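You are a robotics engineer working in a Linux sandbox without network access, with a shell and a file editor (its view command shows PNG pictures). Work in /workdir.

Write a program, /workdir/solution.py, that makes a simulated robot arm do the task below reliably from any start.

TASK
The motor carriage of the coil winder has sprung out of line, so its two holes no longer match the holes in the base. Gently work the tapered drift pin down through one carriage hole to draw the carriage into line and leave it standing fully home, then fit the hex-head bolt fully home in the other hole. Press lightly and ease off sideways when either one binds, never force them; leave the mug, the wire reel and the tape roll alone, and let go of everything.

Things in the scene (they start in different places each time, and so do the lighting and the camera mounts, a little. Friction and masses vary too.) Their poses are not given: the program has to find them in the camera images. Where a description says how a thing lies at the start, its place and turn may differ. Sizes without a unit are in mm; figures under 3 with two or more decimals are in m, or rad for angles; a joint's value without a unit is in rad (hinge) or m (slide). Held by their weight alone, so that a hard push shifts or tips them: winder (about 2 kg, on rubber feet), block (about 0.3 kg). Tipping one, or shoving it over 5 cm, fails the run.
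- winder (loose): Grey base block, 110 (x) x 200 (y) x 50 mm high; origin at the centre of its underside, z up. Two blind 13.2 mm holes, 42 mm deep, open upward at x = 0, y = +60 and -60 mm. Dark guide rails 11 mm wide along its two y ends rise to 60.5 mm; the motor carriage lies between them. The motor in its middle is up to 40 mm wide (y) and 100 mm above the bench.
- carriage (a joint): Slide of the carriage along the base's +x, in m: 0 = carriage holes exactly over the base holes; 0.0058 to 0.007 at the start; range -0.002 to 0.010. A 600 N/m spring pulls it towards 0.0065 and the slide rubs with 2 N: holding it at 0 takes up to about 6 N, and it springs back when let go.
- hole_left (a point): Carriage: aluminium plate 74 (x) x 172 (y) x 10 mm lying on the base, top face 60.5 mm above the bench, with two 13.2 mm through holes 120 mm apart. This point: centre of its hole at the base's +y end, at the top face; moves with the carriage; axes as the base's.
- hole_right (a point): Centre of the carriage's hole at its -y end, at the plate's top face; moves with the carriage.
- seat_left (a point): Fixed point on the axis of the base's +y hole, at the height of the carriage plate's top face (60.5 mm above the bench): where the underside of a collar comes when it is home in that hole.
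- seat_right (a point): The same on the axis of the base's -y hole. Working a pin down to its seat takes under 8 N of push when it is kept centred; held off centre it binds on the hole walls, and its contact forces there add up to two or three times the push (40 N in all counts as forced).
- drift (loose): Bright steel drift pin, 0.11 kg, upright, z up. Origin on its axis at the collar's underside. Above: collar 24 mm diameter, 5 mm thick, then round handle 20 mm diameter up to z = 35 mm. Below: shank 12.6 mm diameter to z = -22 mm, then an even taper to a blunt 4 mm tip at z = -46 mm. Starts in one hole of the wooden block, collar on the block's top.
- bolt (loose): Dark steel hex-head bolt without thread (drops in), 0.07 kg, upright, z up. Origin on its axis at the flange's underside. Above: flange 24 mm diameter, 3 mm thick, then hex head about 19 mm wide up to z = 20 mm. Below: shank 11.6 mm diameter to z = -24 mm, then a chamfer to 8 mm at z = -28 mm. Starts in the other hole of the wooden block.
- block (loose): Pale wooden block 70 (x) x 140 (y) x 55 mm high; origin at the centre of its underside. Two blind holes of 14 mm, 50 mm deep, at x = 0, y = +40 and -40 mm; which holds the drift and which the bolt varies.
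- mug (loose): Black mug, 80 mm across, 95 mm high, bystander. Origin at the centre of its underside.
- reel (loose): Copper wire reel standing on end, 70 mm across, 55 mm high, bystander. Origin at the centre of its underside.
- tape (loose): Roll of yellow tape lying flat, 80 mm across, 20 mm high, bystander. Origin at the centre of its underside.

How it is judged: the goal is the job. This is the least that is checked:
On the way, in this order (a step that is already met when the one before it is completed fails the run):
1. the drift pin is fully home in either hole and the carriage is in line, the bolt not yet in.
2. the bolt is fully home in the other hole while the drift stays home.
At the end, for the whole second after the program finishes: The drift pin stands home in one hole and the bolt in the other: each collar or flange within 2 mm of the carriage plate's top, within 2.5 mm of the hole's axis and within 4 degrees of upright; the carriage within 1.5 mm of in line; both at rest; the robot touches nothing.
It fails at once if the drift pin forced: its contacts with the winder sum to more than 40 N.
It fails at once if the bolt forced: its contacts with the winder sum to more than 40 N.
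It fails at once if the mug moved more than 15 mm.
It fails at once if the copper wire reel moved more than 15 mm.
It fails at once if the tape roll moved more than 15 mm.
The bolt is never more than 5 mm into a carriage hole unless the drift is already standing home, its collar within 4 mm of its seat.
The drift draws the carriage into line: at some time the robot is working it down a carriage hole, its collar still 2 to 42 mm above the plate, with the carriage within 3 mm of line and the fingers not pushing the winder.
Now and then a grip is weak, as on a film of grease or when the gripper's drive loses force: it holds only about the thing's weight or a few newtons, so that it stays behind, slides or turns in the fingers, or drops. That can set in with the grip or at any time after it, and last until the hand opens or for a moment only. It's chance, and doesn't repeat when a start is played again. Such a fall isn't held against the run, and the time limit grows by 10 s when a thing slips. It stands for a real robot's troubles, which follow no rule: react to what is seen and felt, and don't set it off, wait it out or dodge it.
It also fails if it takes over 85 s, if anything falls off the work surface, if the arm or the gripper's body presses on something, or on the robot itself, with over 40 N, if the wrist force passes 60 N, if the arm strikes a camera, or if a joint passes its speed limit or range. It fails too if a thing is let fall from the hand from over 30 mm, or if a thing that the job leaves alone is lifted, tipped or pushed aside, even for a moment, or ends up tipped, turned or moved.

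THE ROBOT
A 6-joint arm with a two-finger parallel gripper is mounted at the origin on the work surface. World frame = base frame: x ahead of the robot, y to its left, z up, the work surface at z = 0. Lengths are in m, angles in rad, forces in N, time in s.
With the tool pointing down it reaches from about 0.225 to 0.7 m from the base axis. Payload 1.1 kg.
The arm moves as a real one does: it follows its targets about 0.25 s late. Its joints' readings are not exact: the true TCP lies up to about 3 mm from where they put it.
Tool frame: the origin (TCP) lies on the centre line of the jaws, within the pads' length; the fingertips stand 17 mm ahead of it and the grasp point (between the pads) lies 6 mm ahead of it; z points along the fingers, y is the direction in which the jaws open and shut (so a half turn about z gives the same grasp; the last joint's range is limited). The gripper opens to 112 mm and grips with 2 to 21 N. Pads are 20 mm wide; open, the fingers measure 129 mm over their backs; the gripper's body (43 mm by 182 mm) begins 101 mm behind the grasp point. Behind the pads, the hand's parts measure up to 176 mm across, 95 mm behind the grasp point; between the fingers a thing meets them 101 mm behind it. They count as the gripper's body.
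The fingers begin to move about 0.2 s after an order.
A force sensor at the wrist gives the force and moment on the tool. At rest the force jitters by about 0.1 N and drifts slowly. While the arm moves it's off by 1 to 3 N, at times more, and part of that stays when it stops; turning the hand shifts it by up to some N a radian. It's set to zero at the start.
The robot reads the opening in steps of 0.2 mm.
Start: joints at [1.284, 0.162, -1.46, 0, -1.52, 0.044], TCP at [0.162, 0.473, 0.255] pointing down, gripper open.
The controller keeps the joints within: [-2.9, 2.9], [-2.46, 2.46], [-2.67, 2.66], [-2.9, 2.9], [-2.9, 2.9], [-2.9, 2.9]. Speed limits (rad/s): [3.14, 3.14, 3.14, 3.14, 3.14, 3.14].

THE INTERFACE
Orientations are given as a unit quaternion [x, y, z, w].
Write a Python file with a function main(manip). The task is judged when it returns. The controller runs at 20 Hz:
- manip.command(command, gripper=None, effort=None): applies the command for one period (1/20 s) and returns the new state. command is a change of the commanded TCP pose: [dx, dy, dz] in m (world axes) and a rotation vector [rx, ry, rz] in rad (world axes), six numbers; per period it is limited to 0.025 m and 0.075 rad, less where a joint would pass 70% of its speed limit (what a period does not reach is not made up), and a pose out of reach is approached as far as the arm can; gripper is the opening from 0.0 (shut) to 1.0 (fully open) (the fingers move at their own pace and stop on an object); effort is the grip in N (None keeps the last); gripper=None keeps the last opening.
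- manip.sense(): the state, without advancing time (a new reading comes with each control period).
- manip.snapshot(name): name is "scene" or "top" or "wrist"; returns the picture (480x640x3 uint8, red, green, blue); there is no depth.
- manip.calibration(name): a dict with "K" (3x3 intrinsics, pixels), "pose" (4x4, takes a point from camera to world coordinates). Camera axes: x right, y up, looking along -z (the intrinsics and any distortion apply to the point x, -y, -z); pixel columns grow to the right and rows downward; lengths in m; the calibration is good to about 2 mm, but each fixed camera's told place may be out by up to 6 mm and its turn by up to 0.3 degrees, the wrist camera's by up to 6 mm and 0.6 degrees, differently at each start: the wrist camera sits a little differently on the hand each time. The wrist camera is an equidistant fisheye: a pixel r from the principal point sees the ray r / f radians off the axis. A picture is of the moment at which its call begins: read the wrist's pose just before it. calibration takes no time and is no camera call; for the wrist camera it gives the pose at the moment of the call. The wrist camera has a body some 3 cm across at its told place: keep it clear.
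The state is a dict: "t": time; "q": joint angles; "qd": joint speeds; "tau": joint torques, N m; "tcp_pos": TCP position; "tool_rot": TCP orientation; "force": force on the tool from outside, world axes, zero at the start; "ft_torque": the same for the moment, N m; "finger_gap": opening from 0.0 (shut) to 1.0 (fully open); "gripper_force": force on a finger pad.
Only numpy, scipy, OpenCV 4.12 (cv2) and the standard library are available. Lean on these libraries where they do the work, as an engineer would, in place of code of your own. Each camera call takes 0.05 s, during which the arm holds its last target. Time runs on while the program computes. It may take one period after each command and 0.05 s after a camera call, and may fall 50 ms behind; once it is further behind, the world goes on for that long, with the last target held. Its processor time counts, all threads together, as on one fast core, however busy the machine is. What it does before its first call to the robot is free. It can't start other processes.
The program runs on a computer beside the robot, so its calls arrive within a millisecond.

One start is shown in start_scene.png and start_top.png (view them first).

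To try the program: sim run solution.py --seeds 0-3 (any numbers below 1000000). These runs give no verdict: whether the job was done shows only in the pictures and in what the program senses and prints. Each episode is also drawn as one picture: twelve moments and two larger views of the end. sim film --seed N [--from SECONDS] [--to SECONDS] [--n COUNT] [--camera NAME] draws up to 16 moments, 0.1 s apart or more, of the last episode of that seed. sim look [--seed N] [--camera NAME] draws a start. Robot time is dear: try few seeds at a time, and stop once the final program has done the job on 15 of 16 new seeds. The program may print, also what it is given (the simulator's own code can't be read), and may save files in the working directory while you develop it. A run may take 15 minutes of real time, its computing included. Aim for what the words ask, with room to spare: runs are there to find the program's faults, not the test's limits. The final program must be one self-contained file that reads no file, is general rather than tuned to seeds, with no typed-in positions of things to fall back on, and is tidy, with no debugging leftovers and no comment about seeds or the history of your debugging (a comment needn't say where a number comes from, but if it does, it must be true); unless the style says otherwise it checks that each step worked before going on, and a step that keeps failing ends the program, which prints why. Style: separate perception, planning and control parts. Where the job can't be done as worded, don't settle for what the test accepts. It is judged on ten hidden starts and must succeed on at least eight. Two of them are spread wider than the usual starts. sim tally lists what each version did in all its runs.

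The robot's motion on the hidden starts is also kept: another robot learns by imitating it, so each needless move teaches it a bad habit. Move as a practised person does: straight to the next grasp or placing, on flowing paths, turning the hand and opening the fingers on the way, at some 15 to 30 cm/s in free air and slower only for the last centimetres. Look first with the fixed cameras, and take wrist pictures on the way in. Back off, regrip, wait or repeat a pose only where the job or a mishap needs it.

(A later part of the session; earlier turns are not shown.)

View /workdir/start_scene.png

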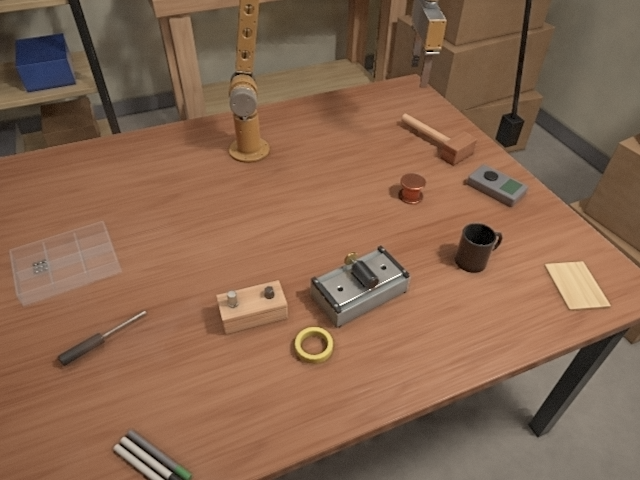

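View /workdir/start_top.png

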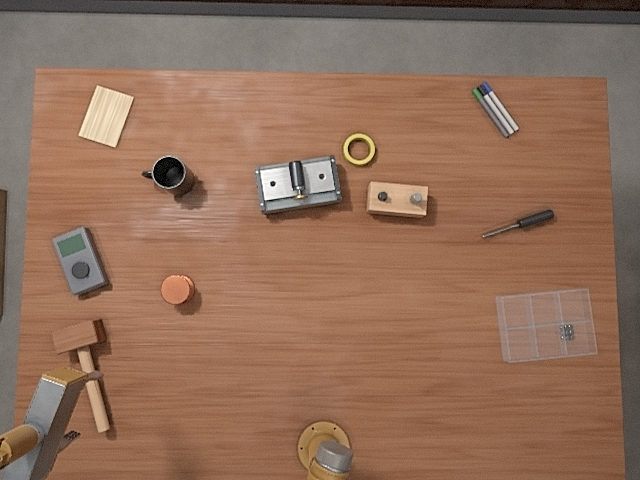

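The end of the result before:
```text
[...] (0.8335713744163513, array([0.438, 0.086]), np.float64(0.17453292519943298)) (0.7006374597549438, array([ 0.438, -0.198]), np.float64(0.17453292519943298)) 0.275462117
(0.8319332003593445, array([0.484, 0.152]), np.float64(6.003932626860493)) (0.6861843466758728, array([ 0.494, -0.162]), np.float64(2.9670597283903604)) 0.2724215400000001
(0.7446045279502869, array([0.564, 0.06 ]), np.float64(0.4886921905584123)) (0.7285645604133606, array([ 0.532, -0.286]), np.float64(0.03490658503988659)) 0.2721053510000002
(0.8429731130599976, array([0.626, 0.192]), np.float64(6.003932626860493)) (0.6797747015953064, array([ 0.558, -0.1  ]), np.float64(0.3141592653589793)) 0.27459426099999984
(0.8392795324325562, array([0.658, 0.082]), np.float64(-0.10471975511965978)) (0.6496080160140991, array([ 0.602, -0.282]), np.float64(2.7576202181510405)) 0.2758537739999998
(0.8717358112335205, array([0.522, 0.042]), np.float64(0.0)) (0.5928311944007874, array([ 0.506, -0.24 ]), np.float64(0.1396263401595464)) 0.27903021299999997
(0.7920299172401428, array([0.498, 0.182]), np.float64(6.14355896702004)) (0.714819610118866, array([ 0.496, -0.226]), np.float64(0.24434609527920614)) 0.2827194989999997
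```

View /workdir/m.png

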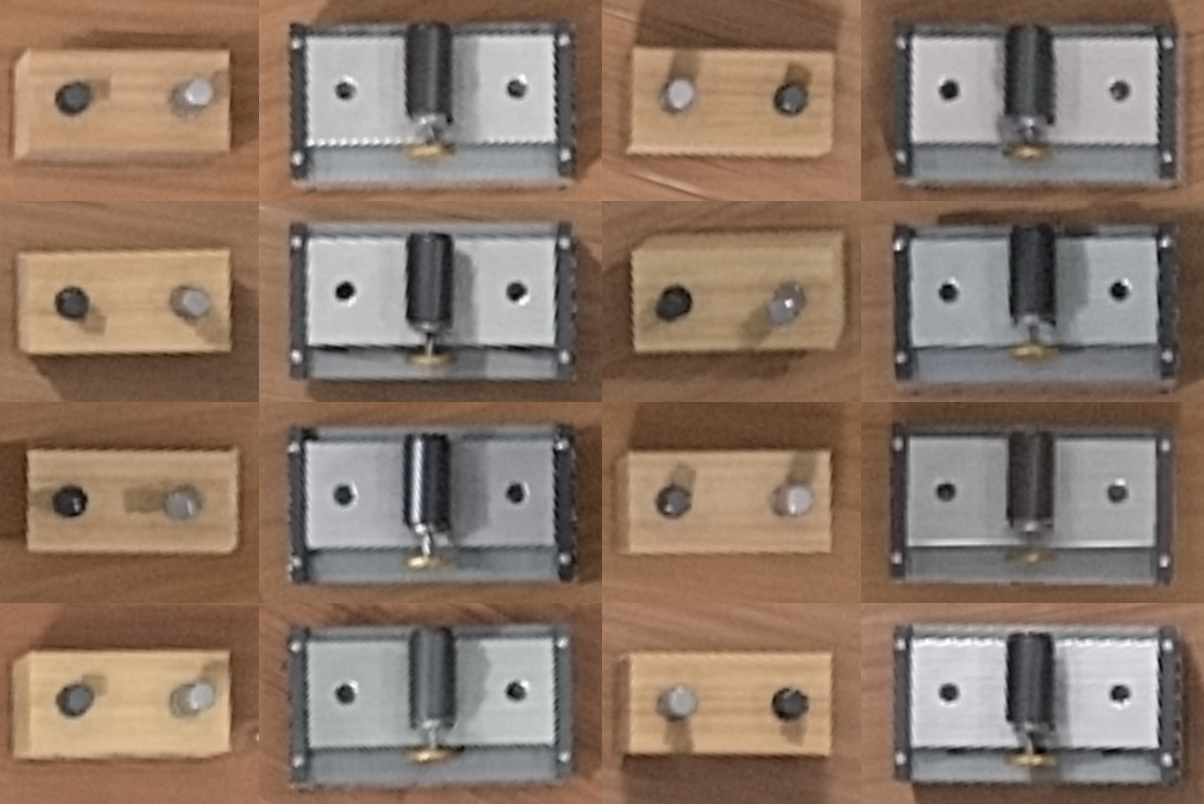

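```bash
cd /workdir; (cat base.py; cat <<'E'
import pickle,time
def down(yaw):  # jaws along heading yaw
    c,s=np.cos(yaw),np.sin(yaw)
    return Rotation.from_matrix([[-s,c,0],[c,s,0],[0,0,-1]])
def main(m):
    s=m.sense(); L=[]; P=[]
    cur=[s['tcp_pos'].copy(),Rotation.from_quat(s['tool_rot'])]
    def snap(tag,n='wrist'):
        s=m.sense(); c=m.calibration(n); P.append((tag,s,c,m.snapshot(n))); return View(P[-1][3],c['K'],c['pose'])
    def step(p,R,g=None,e=None):
        s=m.command(np.r_[p-cur[0],(R*cur[1].inv()).as_rotvec()],g,e); cur[:]=[p,R]; L.append((p,R.as_quat(),s))
    def go(p,yaw,T,g=None,e=None,wait=10):
        p=np.array(p);p0,R0=cur; dr=(down(yaw)*R0.inv()).as_rotvec(); n=int(T*20)
        for i in range(1,n+1):
            u=i/n;u=u*u*(3-2*u); step(p0+(p-p0)*u,Rotation.from_rotvec(dr*u)*R0,g,e)
        for i in range(wait): step(*cur)
    snap('start'); v=snap('top','top')
    _,w,wy=find(v,winder_look,PLATE_Z,.12,360); _,b,by=find(v,block_look,BLOCK_Z,.088,180)
    wy=(wy+np.pi)%(2*np.pi)-np.pi; by=(by+np.pi/2)%np.pi-np.pi/2
    h=w+rot2(wy)@[.0065,-.06]
    go([*h,.19],wy,2.5); snap('w')
    go([*h,.13],wy,.7); snap('w')
    for dy in (.8,-.8):
        go([*h,.13],wy+dy,1.3); snap('rot')
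    go([*h,.13],wy,1,g=.4); snap('w')
    pins=[b+rot2(by)@[0,k*.04] for k in (1,-1)]
    br=[v.sample(grid(p,(.004,.004),.001,.08)).mean() for p in pins]
    d=pins[int(np.argmax(br))]
    go([*d,.17],wy,1.5); snap('b')
    go([*d,.13],wy,.6); snap('b')
    go([*d,.10],wy,.6); snap('b')
    go([*d,.082],wy,.6); snap('b')
    go([*d,.082],wy,.6,g=0,e=15); snap('g')
    go([*d,.15],wy,1); snap('g')
    go([*h,.15],wy,1.5); snap('g');snap('scene','scene')
    pickle.dump((L,P,(w,wy,b,by,d)),open("data/e_%d.pkl"%int(w[0]*1000),"wb")); print(w,wy,b,by,d)
E
) > p1.py; sim run p1.py --seeds 2-3; ls data
```

```text
seed 2: ran (21.49 s, 0.24 s of it while the program computed)
  peaks (forces smoothed over 0.04 s; joint_speed as a share of its limit): {'wrist_N': 1.94, 'joint_speed': 0.47}
  printed:
    [0.484 0.152] -0.2792526803190931 [ 0.494 -0.162] -0.17453292519943275 [ 0.50094593 -0.12260769]
seed 3: ran (21.49 s, 0.24 s of it while the program computed)
  peaks (forces smoothed over 0.04 s; joint_speed as a share of its limit): {'wrist_N': 1.67, 'joint_speed': 0.48}
  printed:
    [0.438 0.086] 0.17453292519943275 [ 0.438 -0.198] 0.17453292519943298 [ 0.44494593 -0.23739231]
seed 2 drawn, picture: /workdir/pics/film_11_2.png
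seed 3 drawn, picture: /workdir/pics/film_11_3.png
2 run
d0_17992179632.pkl
d0_17992179644.pkl
d0_17992179646.pkl
d0_17992179649.pkl
d0_17992179668.pkl
d0_17992179679.pkl
d0_17992179683.pkl
d0_17992179692.pkl
e_438.pkl
e_484.pkl
```

```bash
cd /workdir; cat > t2.py <<'E'
import pickle,numpy as np,cv2
np.set_printoptions(precision=4,suppress=True,linewidth=170)
for k,f in enumerate(('438','484')):
    L,P,_=pickle.load(open(f'data/e_{f}.pkl','rb'))
    I=[p[3][:,:,::-1] for p in P[2:]]+[P[0][3][:,:,::-1]]*3
    cv2.imwrite(f'm{k}.png',np.vstack([np.hstack(I[i:i+3]) for i in (0,3,6,9)]))
for p,q,s in L[::4]: print('%.2f'%s['t'],p,(s['tcp_pos']-p)*1000,s['force'].round(2),s['ft_torque'].round(3),round(s['finger_gap']*112,1),round(s['gripper_force'],1))
E
python3 t2.py
```

View /workdir/m0.png

View /workdir/m1.png

```text
0.39 [0.1623 0.4735 0.2553] [-0.3601  0.4698  0.1133] [0.12 0.01 0.09] [-0.006 -0.003 -0.001] 112.0 0.0
0.59 [0.1706 0.4633 0.2535] [-8.3648 10.3845  3.1526] [0.26 0.25 0.28] [ 0.021 -0.015 -0.001] 112.0 0.0
0.79 [0.1886 0.4413 0.2497] [-18.0399  22.0939   5.1845] [-0.29 -0.3   0.63] [0.024 0.006 0.011] 112.0 0.0
0.99 [0.2142 0.41   0.2444] [-26.3894  32.7392   6.3829] [0.18 0.56 0.66] [0.012 0.03  0.008] 112.0 0.0
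1.19 [0.2455 0.3716 0.2378] [-33.184   41.9701   8.0088] [-1.13 -0.99  0.76] [ 0.014  0.01  -0.   ] 112.0 0.0
1.39 [0.2807 0.3286 0.2304] [-37.9697  48.7512   9.2527] [ 0.2  -0.87 -1.31] [ 0.013 -0.004  0.002] 112.0 0.0
1.59 [0.3178 0.2832 0.2227] [-40.6704  52.7928   9.9212] [ 0.21  1.72 -0.01] [ 0.022  0.005 -0.002] 112.0 0.0
1.79 [0.3549 0.2379 0.2149] [-41.341   54.0416  10.0491] [-0.31 -0.2  -0.68] [ 0.016  0.016 -0.001] 112.0 0.0
1.99 [0.3901 0.1948 0.2075] [-40.1555  52.1491  11.013 ] [-1.43  0.67 -0.72] [ 0.002  0.018 -0.006] 112.0 0.0
2.19 [0.4214 0.1565 0.201 ] [-37.6411  46.1669   8.9161] [-0.15  1.09 -0.06] [-0.003 -0.022  0.01 ] 112.0 0.0
2.39 [0.447  0.1252 0.1956] [-32.6065  36.9327   7.0138] [-0.96  0.28 -0.08] [ 0.004  0.007 -0.002] 112.0 0.0
2.59 [0.465  0.1032 0.1918] [-24.5293  26.5244   5.3107] [0.27 0.08 0.3 ] [-0.004 -0.008  0.011] 112.0 0.0
2.79 [0.4733 0.093  0.1901] [-14.2488  13.1971   3.1001] [ 0.18 -0.37 -1.48] [-0.021 -0.018  0.   ] 112.0 0.0
2.99 [0.4737 0.0925 0.19  ] [-4.0781  2.7899  1.106 ] [ 0.65 -0.67  0.06] [ 0.003 -0.012 -0.002] 112.0 0.0
3.19 [0.4737 0.0925 0.19  ] [-0.7409  0.0913  0.3597] [ 0.03 -0.18  0.12] [ 0.018 -0.012  0.001] 112.0 0.0
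3.44 [0.4737 0.0925 0.1891] [ 0.2016 -0.5609  1.0314] [ 0.36 -0.21  0.38] [ 0.007 -0.    -0.007] 112.0 0.0
3.64 [0.4737 0.0925 0.1725] [ 1.1664 -0.6452 16.6161] [ 0.08 -0.54  1.1 ] [0.002 0.003 0.002] 112.0 0.0
3.84 [0.4737 0.0925 0.1475] [ 1.9778 -0.6255 26.9968] [-0.42  0.11  1.08] [0.016 0.006 0.008] 112.0 0.0
4.04 [0.4737 0.0925 0.1309] [ 0.8579 -0.955  21.3684] [ 1.39 -0.63 -0.49] [-0.002 -0.005 -0.002] 112.0 0.0
4.24 [0.4737 0.0925 0.13  ] [ 0.4373 -1.0646  6.7638] [ 0.05 -0.24 -0.21] [0.005 0.004 0.016] 112.0 0.0
4.44 [0.4737 0.0925 0.13  ] [ 0.5623 -1.03    1.9259] [0.43 0.07 0.01] [ 0.005 -0.019  0.003] 112.0 0.0
4.69 [0.4737 0.0925 0.13  ] [ 0.5695 -1.0678  0.5517] [ 0.43 -0.07  0.59] [0.017 0.011 0.008] 112.0 0.0
4.89 [0.4737 0.0925 0.13  ] [ 0.5206 -1.0782  0.2685] [ 0.41 -0.48  0.2 ] [ 0.015 -0.004  0.011] 112.0 0.0
5.09 [0.4737 0.0925 0.13  ] [ 0.4941 -1.0854  0.1324] [ 0.35 -0.42 -0.71] [ 0.006 -0.007 -0.001] 112.0 0.0
5.29 [0.4737 0.0925 0.13  ] [ 0.4779 -1.0889 -0.0297] [-0.17  0.49 -0.48] [ 0.011 -0.004  0.005] 112.0 0.0
5.49 [0.4737 0.0925 0.13  ] [ 0.4869 -1.2306 -0.2146] [-0.4   0.24 -0.  ] [-0.007 -0.021  0.015] 112.0 0.0
5.69 [0.4737 0.0925 0.13  ] [ 0.5057 -1.3904 -0.3713] [ 0.53  0.19 -0.23] [-0.003 -0.008 -0.014] 112.0 0.0
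5.89 [0.4737 0.0925 0.13  ] [ 0.4958 -1.4205 -0.4955] [ 0.33 -0.64  0.28] [ 0.005 -0.009  0.001] 112.0 0.0
6.09 [0.4737 0.0925 0.13  ] [ 0.4796 -1.3955 -0.5623] [-0.36  0.16  0.01] [ 0.005 -0.005  0.016] 112.0 0.0
6.29 [0.4737 0.0925 0.13  ] [ 0.4052 -1.2061 -0.6191] [ 0.18 -0.16  0.09] [0.003 0.011 0.005] 112.0 0.0
6.54 [0.4737 0.0925 0.13  ] [ 0.371  -1.1311 -0.6428] [ 0.32 -0.31 -0.05] [ 0.003  0.004 -0.01 ] 112.0 0.0
6.74 [0.4737 0.0925 0.13  ] [ 0.4114 -1.111  -0.3687] [ 0.81  0.01 -0.19] [-0.006  0.017  0.008] 112.0 0.0
6.94 [0.4737 0.0925 0.13  ] [ 0.4271 -1.1077 -0.2701] [0.49 0.35 0.56] [ 0.009 -0.002 -0.011] 112.0 0.0
7.14 [0.4737 0.0925 0.13  ] [ 0.3883 -1.1173 -0.2663] [1.92 0.02 0.79] [ 0.009 -0.011 -0.002] 112.0 0.0
7.34 [0.4737 0.0925 0.13  ] [ 0.1007 -1.291  -0.2561] [-1.28  0.23 -0.22] [0.004 0.011 0.013] 112.0 0.0
7.54 [0.4737 0.0925 0.13  ] [-0.2449 -1.4736 -0.2444] [-0.08  0.04 -0.01] [-0.012  0.    -0.004] 112.0 0.0
7.74 [0.4737 0.0925 0.13  ] [-0.5962 -1.5695 -0.2446] [-0.   -0.37 -0.44] [ 0.006 -0.004  0.003] 112.0 0.0
7.94 [0.4737 0.0925 0.13  ] [-0.8071 -1.6177 -0.2441] [-0.31 -0.45 -0.02] [ 0.006 -0.013 -0.007] 112.0 0.0
8.14 [0.4737 0.0925 0.13  ] [-0.9436 -1.7499 -0.2298] [-0.16 -0.07  0.33] [ 0.006 -0.001 -0.008] 112.0 0.0
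8.39 [0.4737 0.0925 0.13  ] [ 0.0512 -1.6036  0.09  ] [ 0.2 -0.2 -0.2] [-0.008  0.006  0.005] 112.0 0.0
8.59 [0.4737 0.0925 0.13  ] [ 0.4748 -1.2156  0.0828] [ 0.32 -0.46 -0.85] [-0.001 -0.014 -0.006] 109.1 0.0
8.79 [0.4737 0.0925 0.13  ] [ 0.4763 -1.0777  0.0802] [ 0.29 -0.58  0.71] [0.01  0.006 0.001] 84.2 0.0
8.99 [0.4737 0.0925 0.13  ] [ 0.5875 -1.0229  0.0862] [-1.08 -0.37  0.67] [ 0.013  0.007 -0.001] 57.3 0.0
9.19 [0.4737 0.0925 0.13  ] [ 0.8763 -0.9526  0.0846] [ 0.66  0.18 -0.79] [ 0.017 -0.001  0.036] 45.1 0.0
9.39 [0.4737 0.0925 0.13  ] [ 1.0961 -0.8954  0.085 ] [ 0.17 -0.49  0.27] [0.015 0.013 0.005] 44.9 0.0
9.59 [0.4737 0.0925 0.13  ] [ 1.214  -0.8682  0.0856] [-0.21 -0.47 -0.08] [ 0.007 -0.005 -0.006] 44.9 0.0
9.79 [0.4737 0.0925 0.13  ] [ 1.2962 -0.8463  0.084 ] [-0.01 -0.15  0.28] [-0.014  0.003  0.005] 44.9 0.0
10.04 [0.4745 0.0865 0.1311] [ 0.3244  5.1218 -0.8814] [-0.18  0.18  0.19] [ 0.003 -0.005  0.003] 44.9 0.0
10.24 [0.4775 0.0629 0.1355] [-2.2434 23.8565 -3.9974] [-0.32 -0.94  0.26] [ 0.01   0.001 -0.001] 44.9 0.0
10.44 [0.482  0.027  0.1422] [-5.6692 37.0469 -8.3914] [-0.03  0.11 -0.25] [0.017 0.008 0.024] 44.9 0.0
10.64 [ 0.4873 -0.015   0.15  ] [ -6.7416  45.6601 -10.2604] [ 0.7   0.29 -1.21] [ 0.008 -0.003 -0.011] 44.9 0.0
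10.84 [ 0.4926 -0.057   0.1578] [-6.2576 48.1397 -8.8113] [-0.34 -0.98 -0.15] [ 0.011 -0.001  0.004] 44.9 0.0
11.04 [ 0.4972 -0.0929  0.1645] [-5.6304 43.1994 -7.4524] [0.16 0.18 0.37] [ 0.006 -0.003 -0.007] 44.9 0.0
11.24 [ 0.5002 -0.1166  0.1689] [-4.7279 28.6361 -5.1456] [-0.25 -1.05  0.43] [-0.03   0.004 -0.007] 44.9 0.0
11.44 [ 0.5009 -0.1226  0.17  ] [-2.0401 10.9811 -1.8937] [ 0.24 -0.68  0.07] [-0.03  -0.011 -0.   ] 44.9 0.0
11.64 [ 0.5009 -0.1226  0.17  ] [-0.277   2.1141 -0.463 ] [-0.04  0.18 -0.36] [-0.024 -0.003  0.005] 44.9 0.0
11.84 [ 0.5009 -0.1226  0.17  ] [ 0.3209  0.0541 -0.0941] [ 0.4  -0.17  0.02] [0.001 0.008 0.018] 44.9 0.0
12.09 [ 0.5009 -0.1226  0.1638] [ 0.4308 -0.6279  6.1225] [ 0.24 -0.14  0.15] [-0.002 -0.011 -0.011] 44.9 0.0
12.29 [ 0.5009 -0.1226  0.145 ] [ 1.5189 -1.1021 19.869 ] [ 0.33 -0.52  0.19] [ 0.009 -0.01  -0.01 ] 44.9 0.0
12.49 [ 0.5009 -0.1226  0.1308] [ 1.1234 -1.1438 17.6932] [ 0.4  -1.22 -0.37] [ 0.    -0.007 -0.013] 44.9 0.0
12.69 [ 0.5009 -0.1226  0.13  ] [ 0.4592 -1.0488  5.6526] [ 0.02 -0.58  0.38] [-0.005  0.015 -0.022] 44.9 0.0
12.89 [ 0.5009 -0.1226  0.13  ] [ 0.5297 -1.0644  1.6164] [-0.3   0.39  0.16] [ 0.008 -0.005  0.011] 44.9 0.0
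13.14 [ 0.5009 -0.1226  0.1294] [ 0.536  -1.0651  1.0684] [ 0.1  -0.18  0.07] [ 0.005  0.009 -0.002] 44.9 0.0
13.34 [ 0.5009 -0.1226  0.1187] [ 0.6441 -1.0876  9.7555] [ 0.18 -0.28 -0.07] [ 0.011  0.002 -0.005] 44.9 0.0
13.54 [ 0.5009 -0.1226  0.1047] [ 0.5577 -1.0644 14.7635] [-0.39  0.24 -0.02] [ 0.009 -0.002 -0.002] 44.9 0.0
13.74 [ 0.5009 -0.1226  0.1   ] [ 0.3395 -1.0125  7.8224] [-0.1  -0.74 -0.86] [ 0.005  0.01  -0.003] 44.9 0.0
13.94 [ 0.5009 -0.1226  0.1   ] [ 0.4049 -1.0242  2.1634] [ 0.34  0.02 -0.23] [-0.006  0.003  0.002] 44.9 0.0
14.14 [ 0.5009 -0.1226  0.1   ] [ 0.524  -1.0452  0.7181] [0.25 0.15 0.23] [ 0.003  0.005 -0.001] 44.9 0.0
14.39 [ 0.5009 -0.1226  0.0972] [ 0.5488 -1.0514  2.9453] [ 0.24 -0.23  0.05] [-0.004  0.    -0.005] 44.9 0.0
14.59 [ 0.5009 -0.1226  0.0888] [ 0.572 -1.055  8.184] [-0.14  0.51  0.52] [ 0.    -0.002  0.006] 44.9 0.0
14.79 [ 0.5009 -0.1226  0.0824] [ 0.4421 -1.0235  7.7074] [-0.56 -0.32  0.14] [-0.     0.001 -0.008] 44.9 0.0
14.99 [ 0.5009 -0.1226  0.082 ] [ 0.3569 -1.0014  2.5234] [-0.33 -0.16  0.05] [-0.008 -0.001  0.009] 44.9 0.0
15.19 [ 0.5009 -0.1226  0.082 ] [ 0.4765 -1.0266  0.7695] [-0.32  0.07 -0.08] [ 0.014 -0.008 -0.015] 44.9 0.0
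15.44 [ 0.5009 -0.1226  0.082 ] [ 0.4957 -1.0681  0.284 ] [0.13 0.18 0.29] [-0.012 -0.016 -0.001] 44.9 0.0
15.64 [ 0.5009 -0.1226  0.082 ] [ 0.4796 -1.0684  0.1808] [-0.17  0.09  0.41] [-0.002 -0.006 -0.001] 42.0 0.0
15.84 [ 0.5009 -0.1226  0.082 ] [-0.4408 -0.8833 -0.1521] [ 0.03  0.13 -0.07] [0.006 0.002 0.008] 19.7 15.0
16.04 [ 0.5009 -0.1226  0.082 ] [-0.4476 -0.8866 -0.1575] [-0.24  0.22  0.03] [-0.003 -0.01  -0.002] 19.7 15.0
16.24 [ 0.5009 -0.1226  0.082 ] [-0.4482 -0.888  -0.1578] [ 0.01  0.23 -0.03] [ 0.01  -0.005  0.006] 19.7 15.0
16.44 [ 0.5009 -0.1226  0.082 ] [-0.4486 -0.8861 -0.1572] [-0.06  0.22 -0.14] [ 0.005 -0.008  0.007] 19.7 15.0
16.69 [ 0.5009 -0.1226  0.0861] [-0.4498 -0.8855 -4.2898] [ 0.06 -0.06  0.07] [0.012 0.001 0.005] 19.7 15.0
16.89 [ 0.5009 -0.1226  0.1012] [ -1.6572  -0.6292 -18.3262] [-0.66 -0.54 -1.17] [-0.014 -0.055 -0.01 ] 19.7 15.0
17.09 [ 0.5009 -0.1226  0.1211] [ -0.5198  -0.8804 -23.3887] [ 0.27  0.62 -1.1 ] [-0.007  0.021  0.008] 19.7 15.0
17.29 [ 0.5009 -0.1226  0.1394] [  0.0882  -1.016  -21.9533] [ 0.29  0.25 -1.02] [ 0.019 -0.013  0.005] 19.7 15.0
17.49 [ 0.5009 -0.1226  0.1495] [  0.9063  -1.1931 -14.2803] [ 0.25 -0.62 -1.35] [ 0.006 -0.    -0.006] 19.7 15.0
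17.69 [ 0.5009 -0.1226  0.15  ] [ 0.7053 -1.157  -4.2712] [-0.03 -0.31 -0.87] [ 0.001 -0.005 -0.006] 19.7 15.0
17.89 [ 0.5009 -0.1226  0.15  ] [ 0.41   -1.0987 -1.1381] [-0.16 -0.03 -1.33] [ 0.019  0.019 -0.012] 19.7 15.0
18.14 [ 0.5009 -0.1219  0.15  ] [ 0.4731 -1.7939 -0.1885] [ 0.05 -0.04 -0.99] [0.017 0.002 0.004] 19.7 15.0
18.34 [ 0.4989 -0.1067  0.15  ] [  2.8123 -15.5874   0.9682] [ 0.76 -0.56 -1.45] [-0.015  0.007 -0.016] 19.7 15.0
18.54 [ 0.4951 -0.0761  0.15  ] [  5.7912 -32.2178   1.6538] [ 0.11  0.2  -1.91] [-0.021  0.01  -0.016] 19.7 15.0
18.74 [ 0.49   -0.0364  0.15  ] [  6.8345 -43.8066   0.7154] [ 1.05  1.08 -1.2 ] [-0.013 -0.003 -0.012] 19.7 15.0
18.94 [0.4846 0.0063 0.15  ] [  7.893  -49.3455   0.705 ] [ 0.24  0.7  -1.48] [-0.004 -0.    -0.01 ] 19.7 15.0
19.14 [0.4796 0.0461 0.15  ] [  7.9069 -47.9517   0.7433] [ 0.63 -0.74 -1.42] [0.015 0.003 0.01 ] 19.7 15.0
19.34 [0.4757 0.0766 0.15  ] [  6.5341 -37.4177   0.7419] [-0.4  -0.54 -1.01] [ 0.007  0.007 -0.011] 19.7 15.0
19.54 [0.4738 0.0918 0.15  ] [  3.9645 -21.509    0.7137] [ 0.2   0.58 -1.43] [ 0.034 -0.003  0.001] 19.7 15.0
19.74 [0.4737 0.0925 0.15  ] [ 1.487  -6.6279  0.7055] [-0.21  0.15 -1.19] [ 0.035  0.017 -0.01 ] 19.7 15.0
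19.94 [0.4737 0.0925 0.15  ] [ 0.7514 -2.624   0.7179] [ 0.18  0.35 -1.44] [-0.001  0.002  0.003] 19.7 15.0
```

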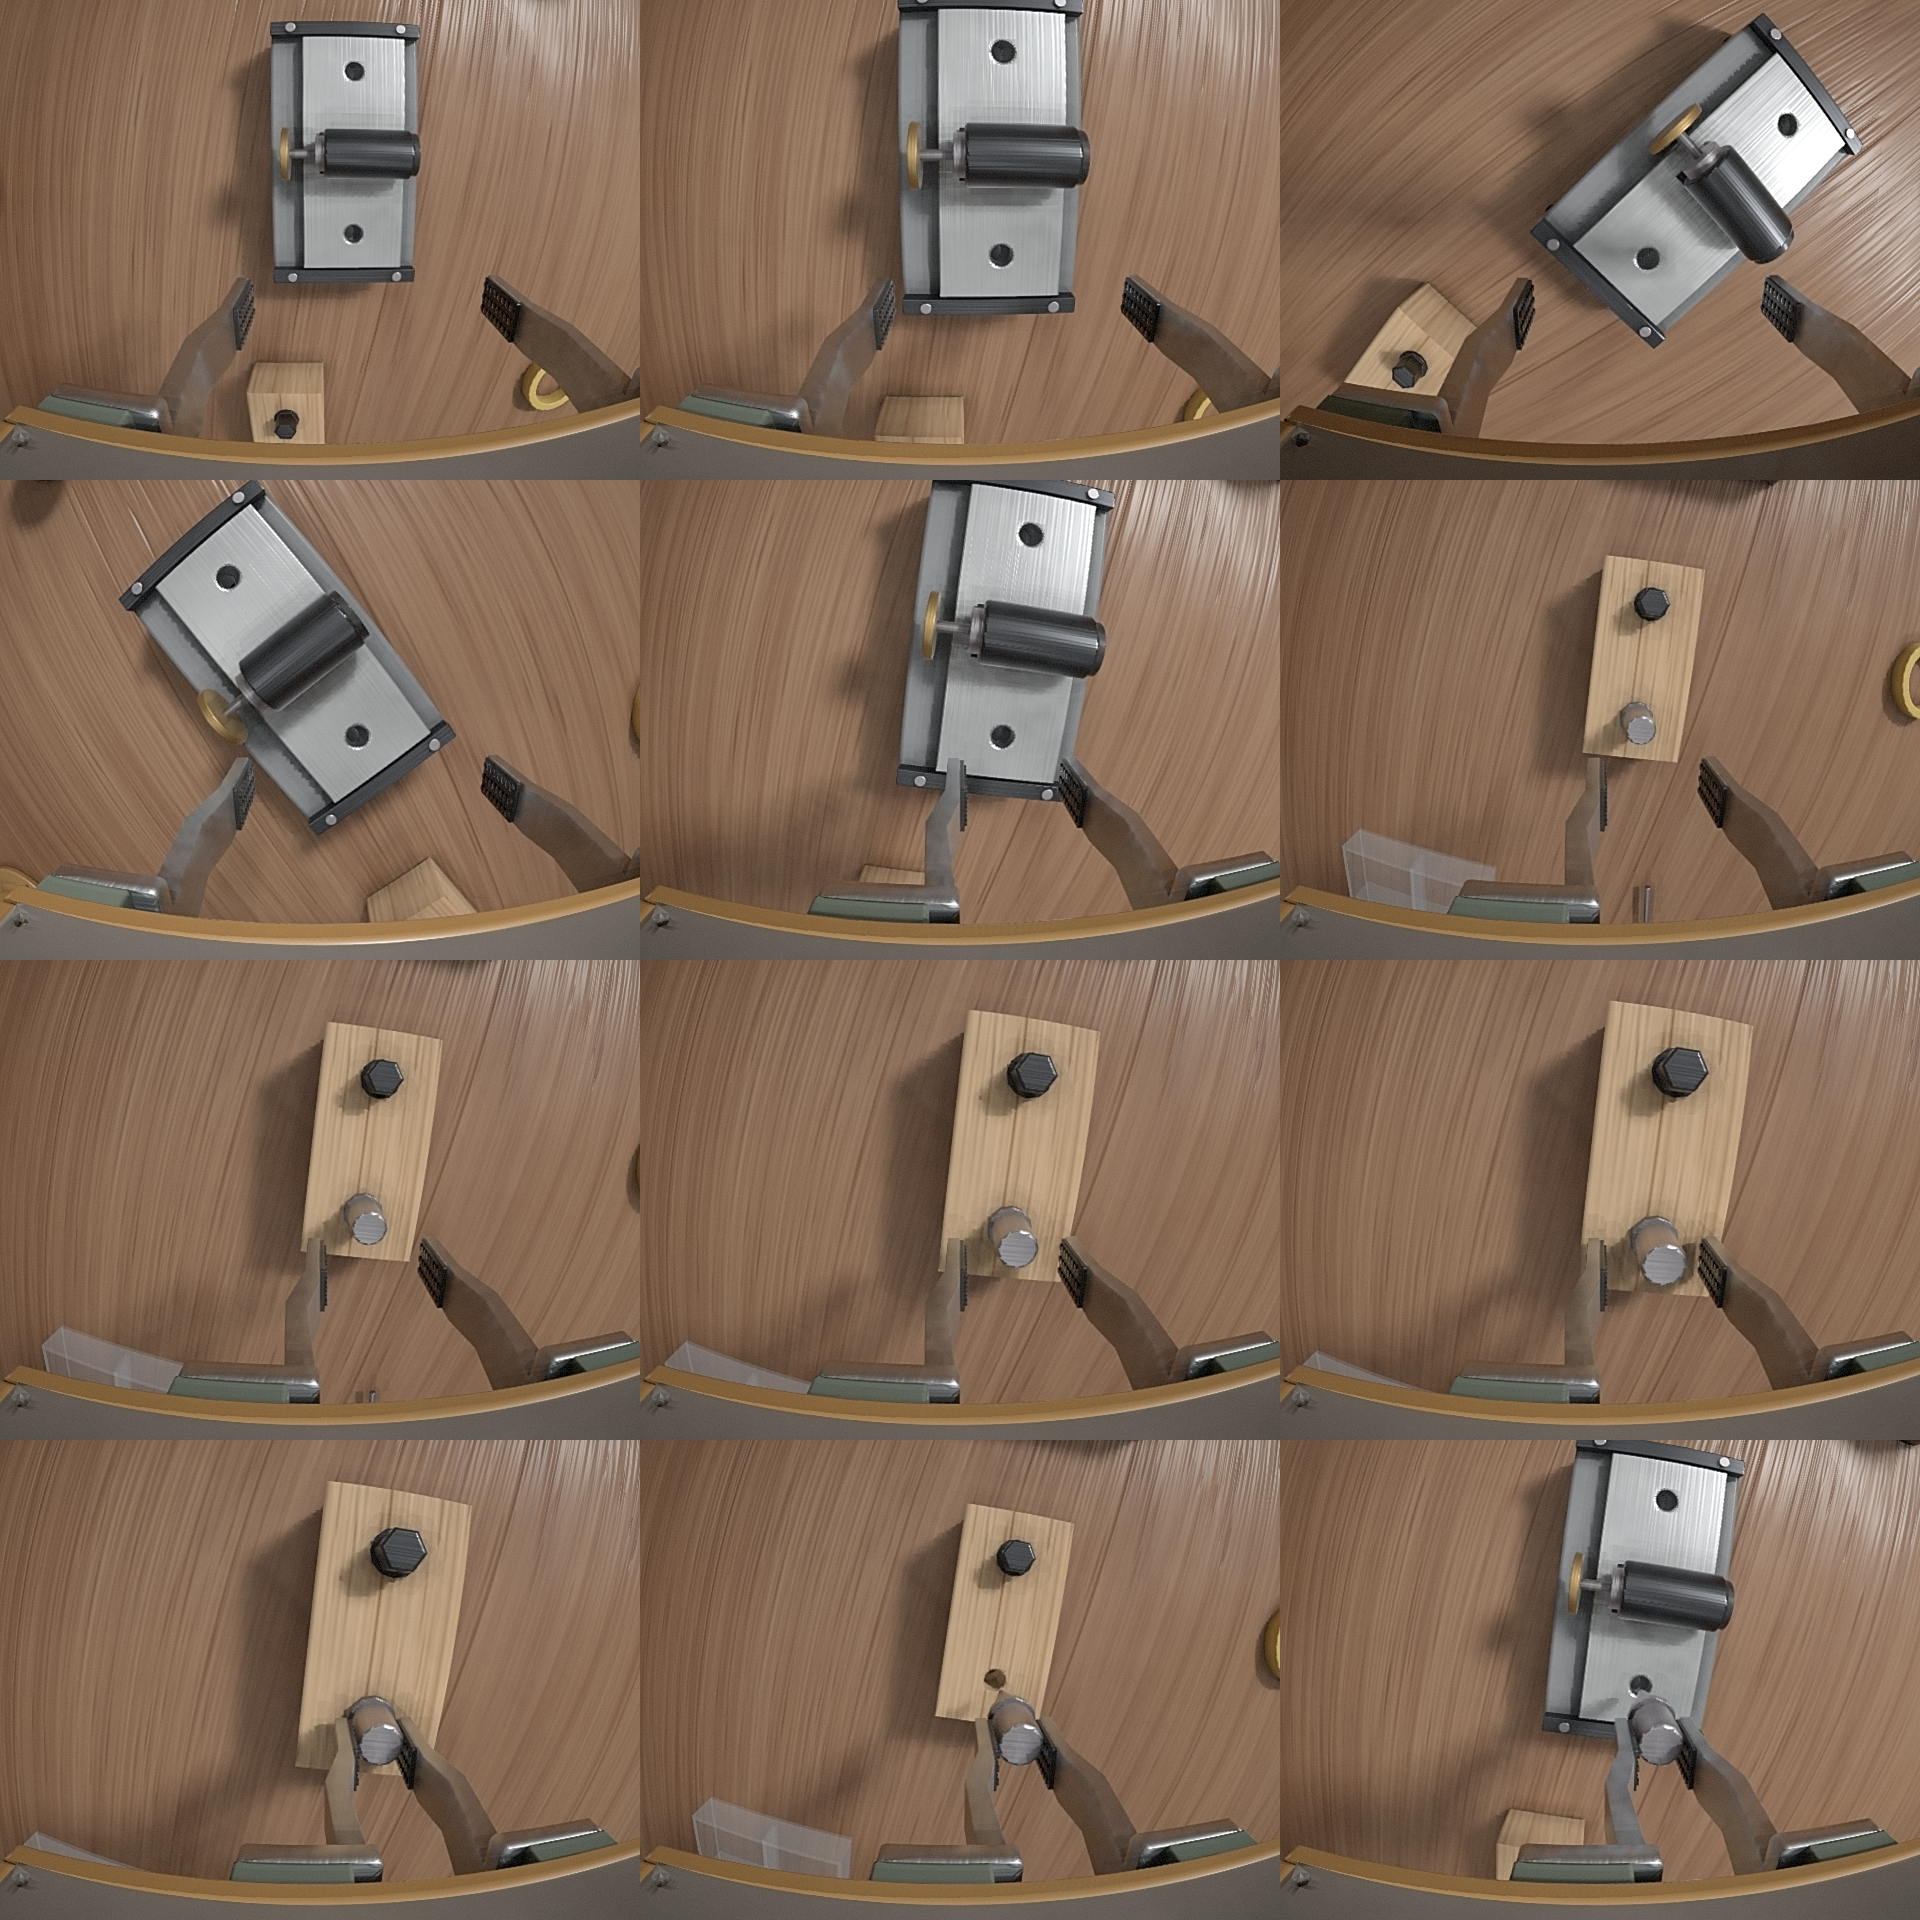

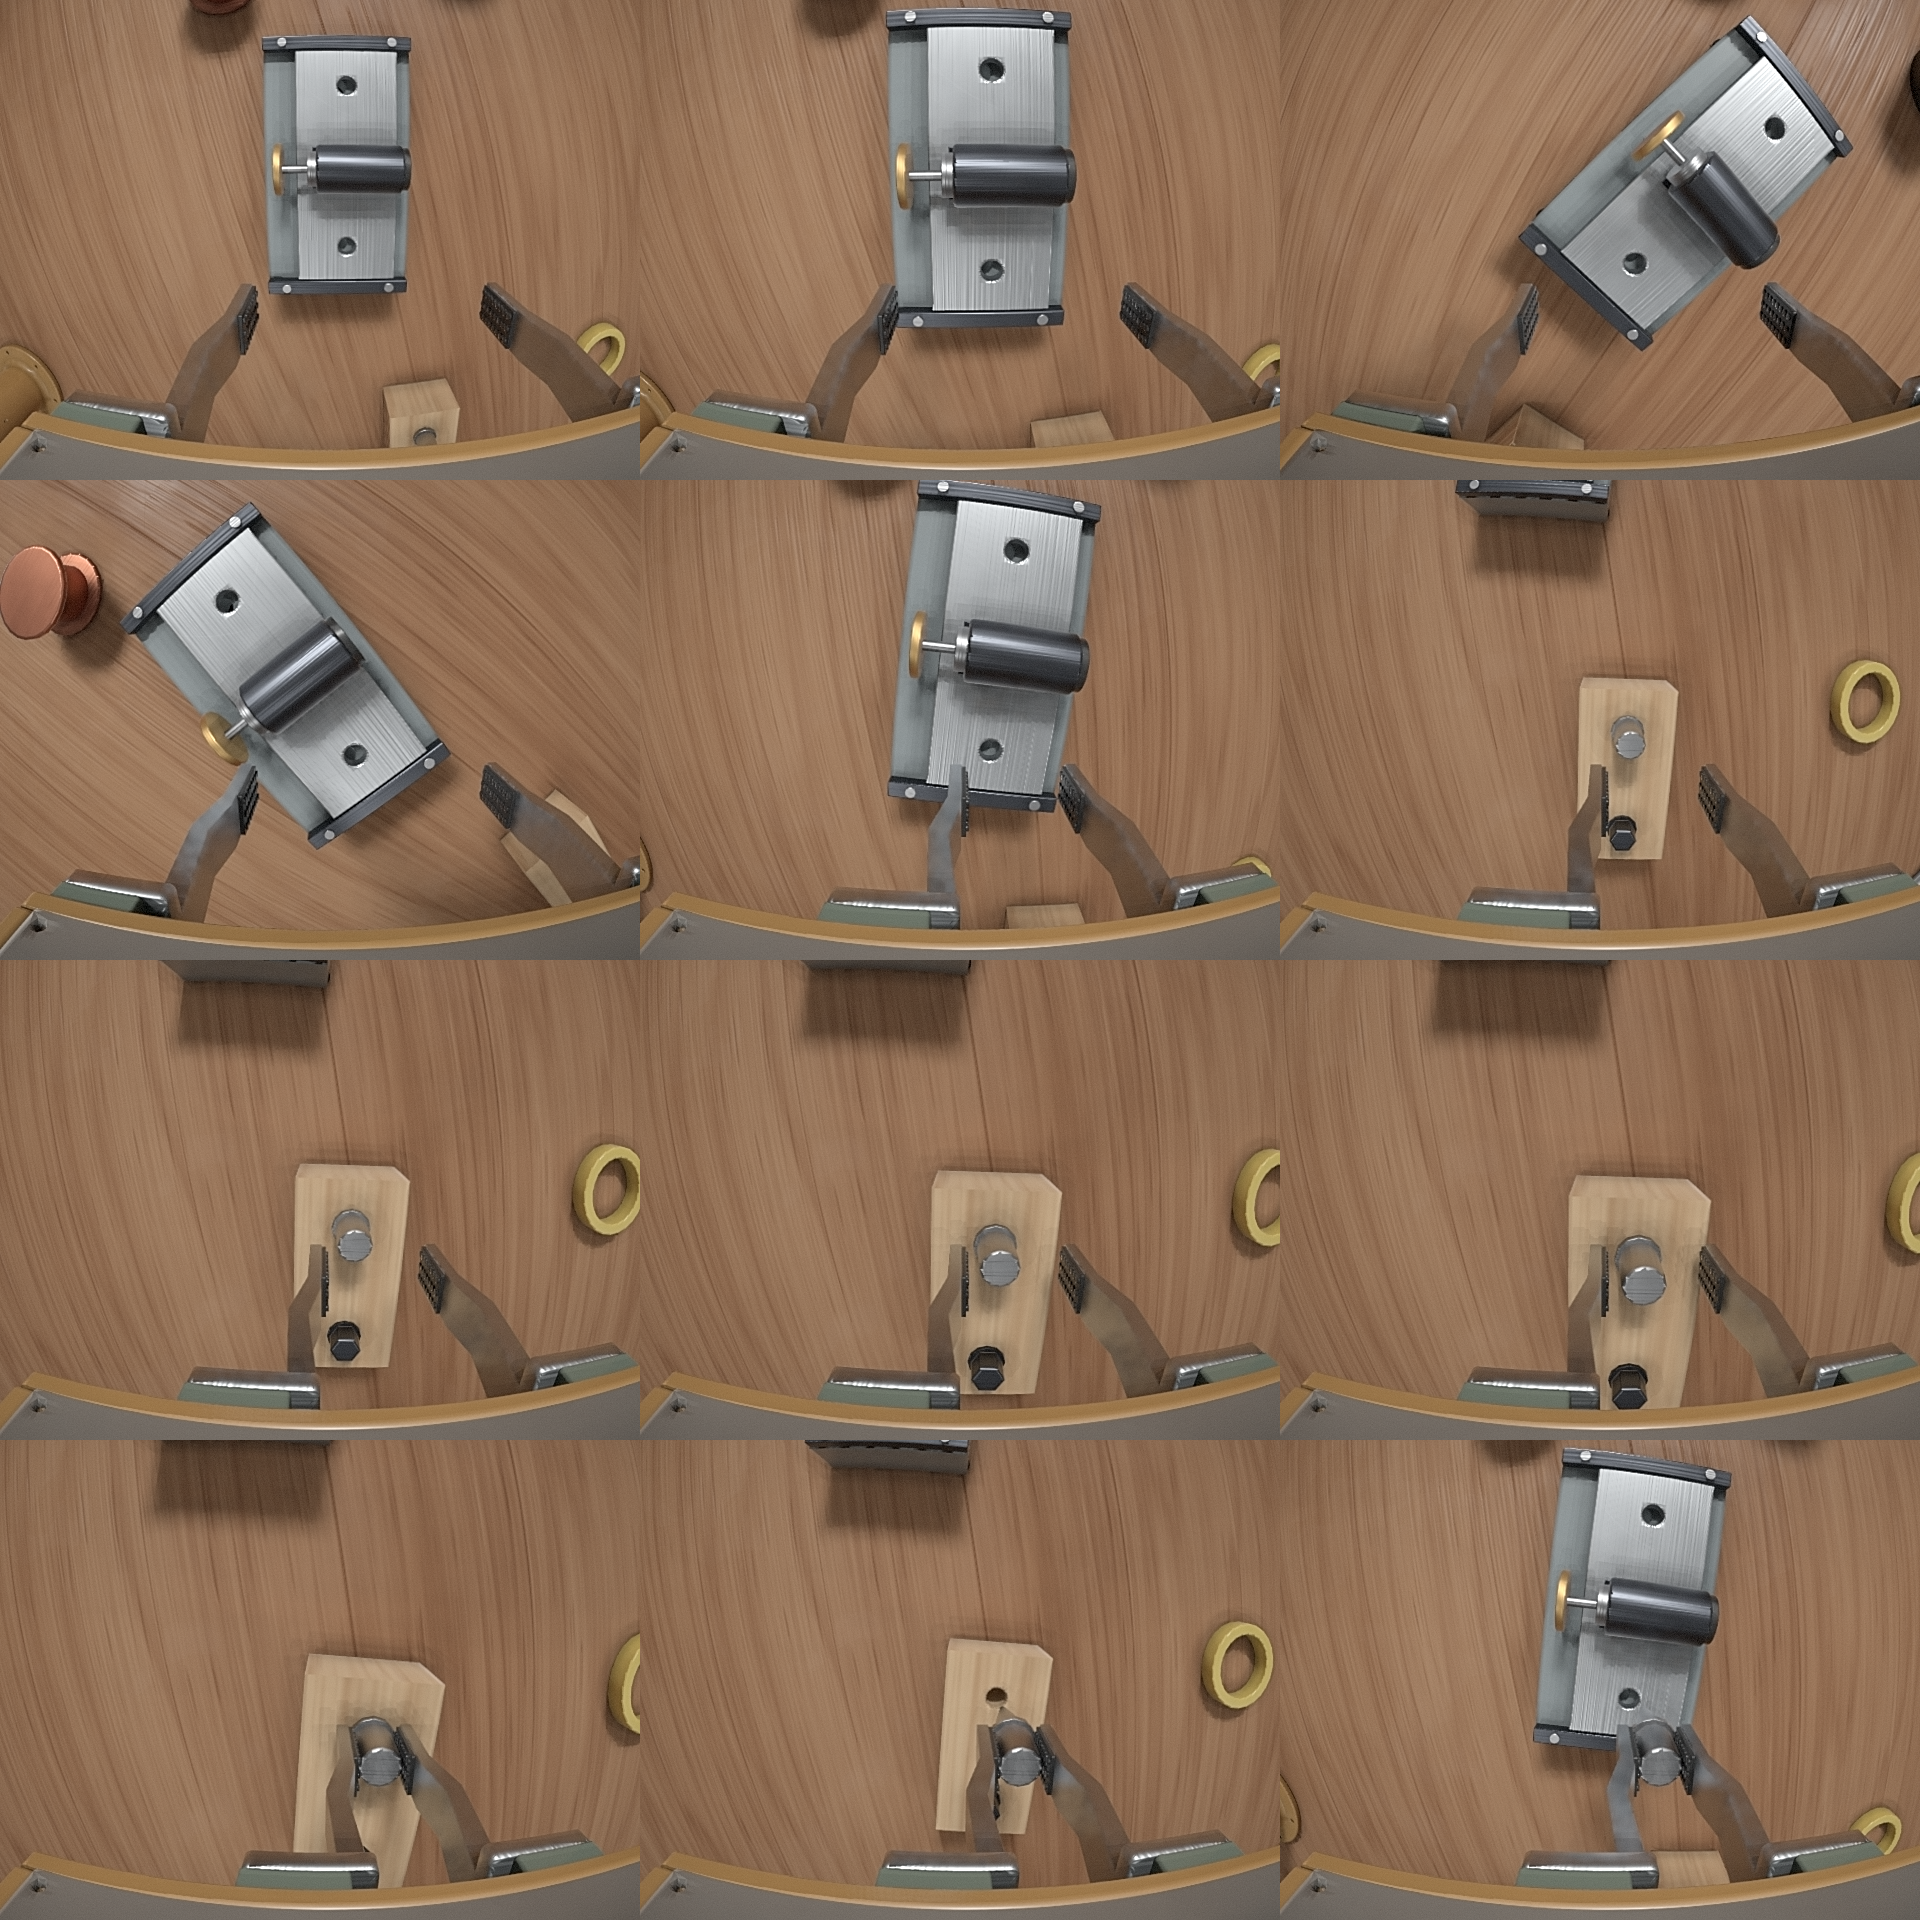

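```bash
cd /workdir; cat > t2.py <<'E'
import pickle,numpy as np,cv2,glob
def z(im,x,y,h=50,k=5): return cv2.resize(im[y-h:y+h,x-h:x+h,::-1],None,fx=k,fy=k,interpolation=cv2.INTER_CUBIC)
R=[]
for k,f in enumerate(('438','484')):
    L,P,_=pickle.load(open(f'data/e_{f}.pkl','rb'))
    R.append(np.hstack([z(P[3][3],355,262),z(P[8][3],360,275),z(P[8][3],*((380,120),(345,380))[k]),z(P[13][3],372,285)]))
D=[pickle.load(open(f,'rb'))[1]['wrist'][0] for f in sorted(glob.glob('data/d0*'))]
R.append(np.hstack([z(D[0],240,320),z(D[0],505,315),z(D[1],240,320),z(D[1],505,315)]))
cv2.imwrite('m.png',np.vstack(R))
E
python3 t2.py
```

View /workdir/m.png

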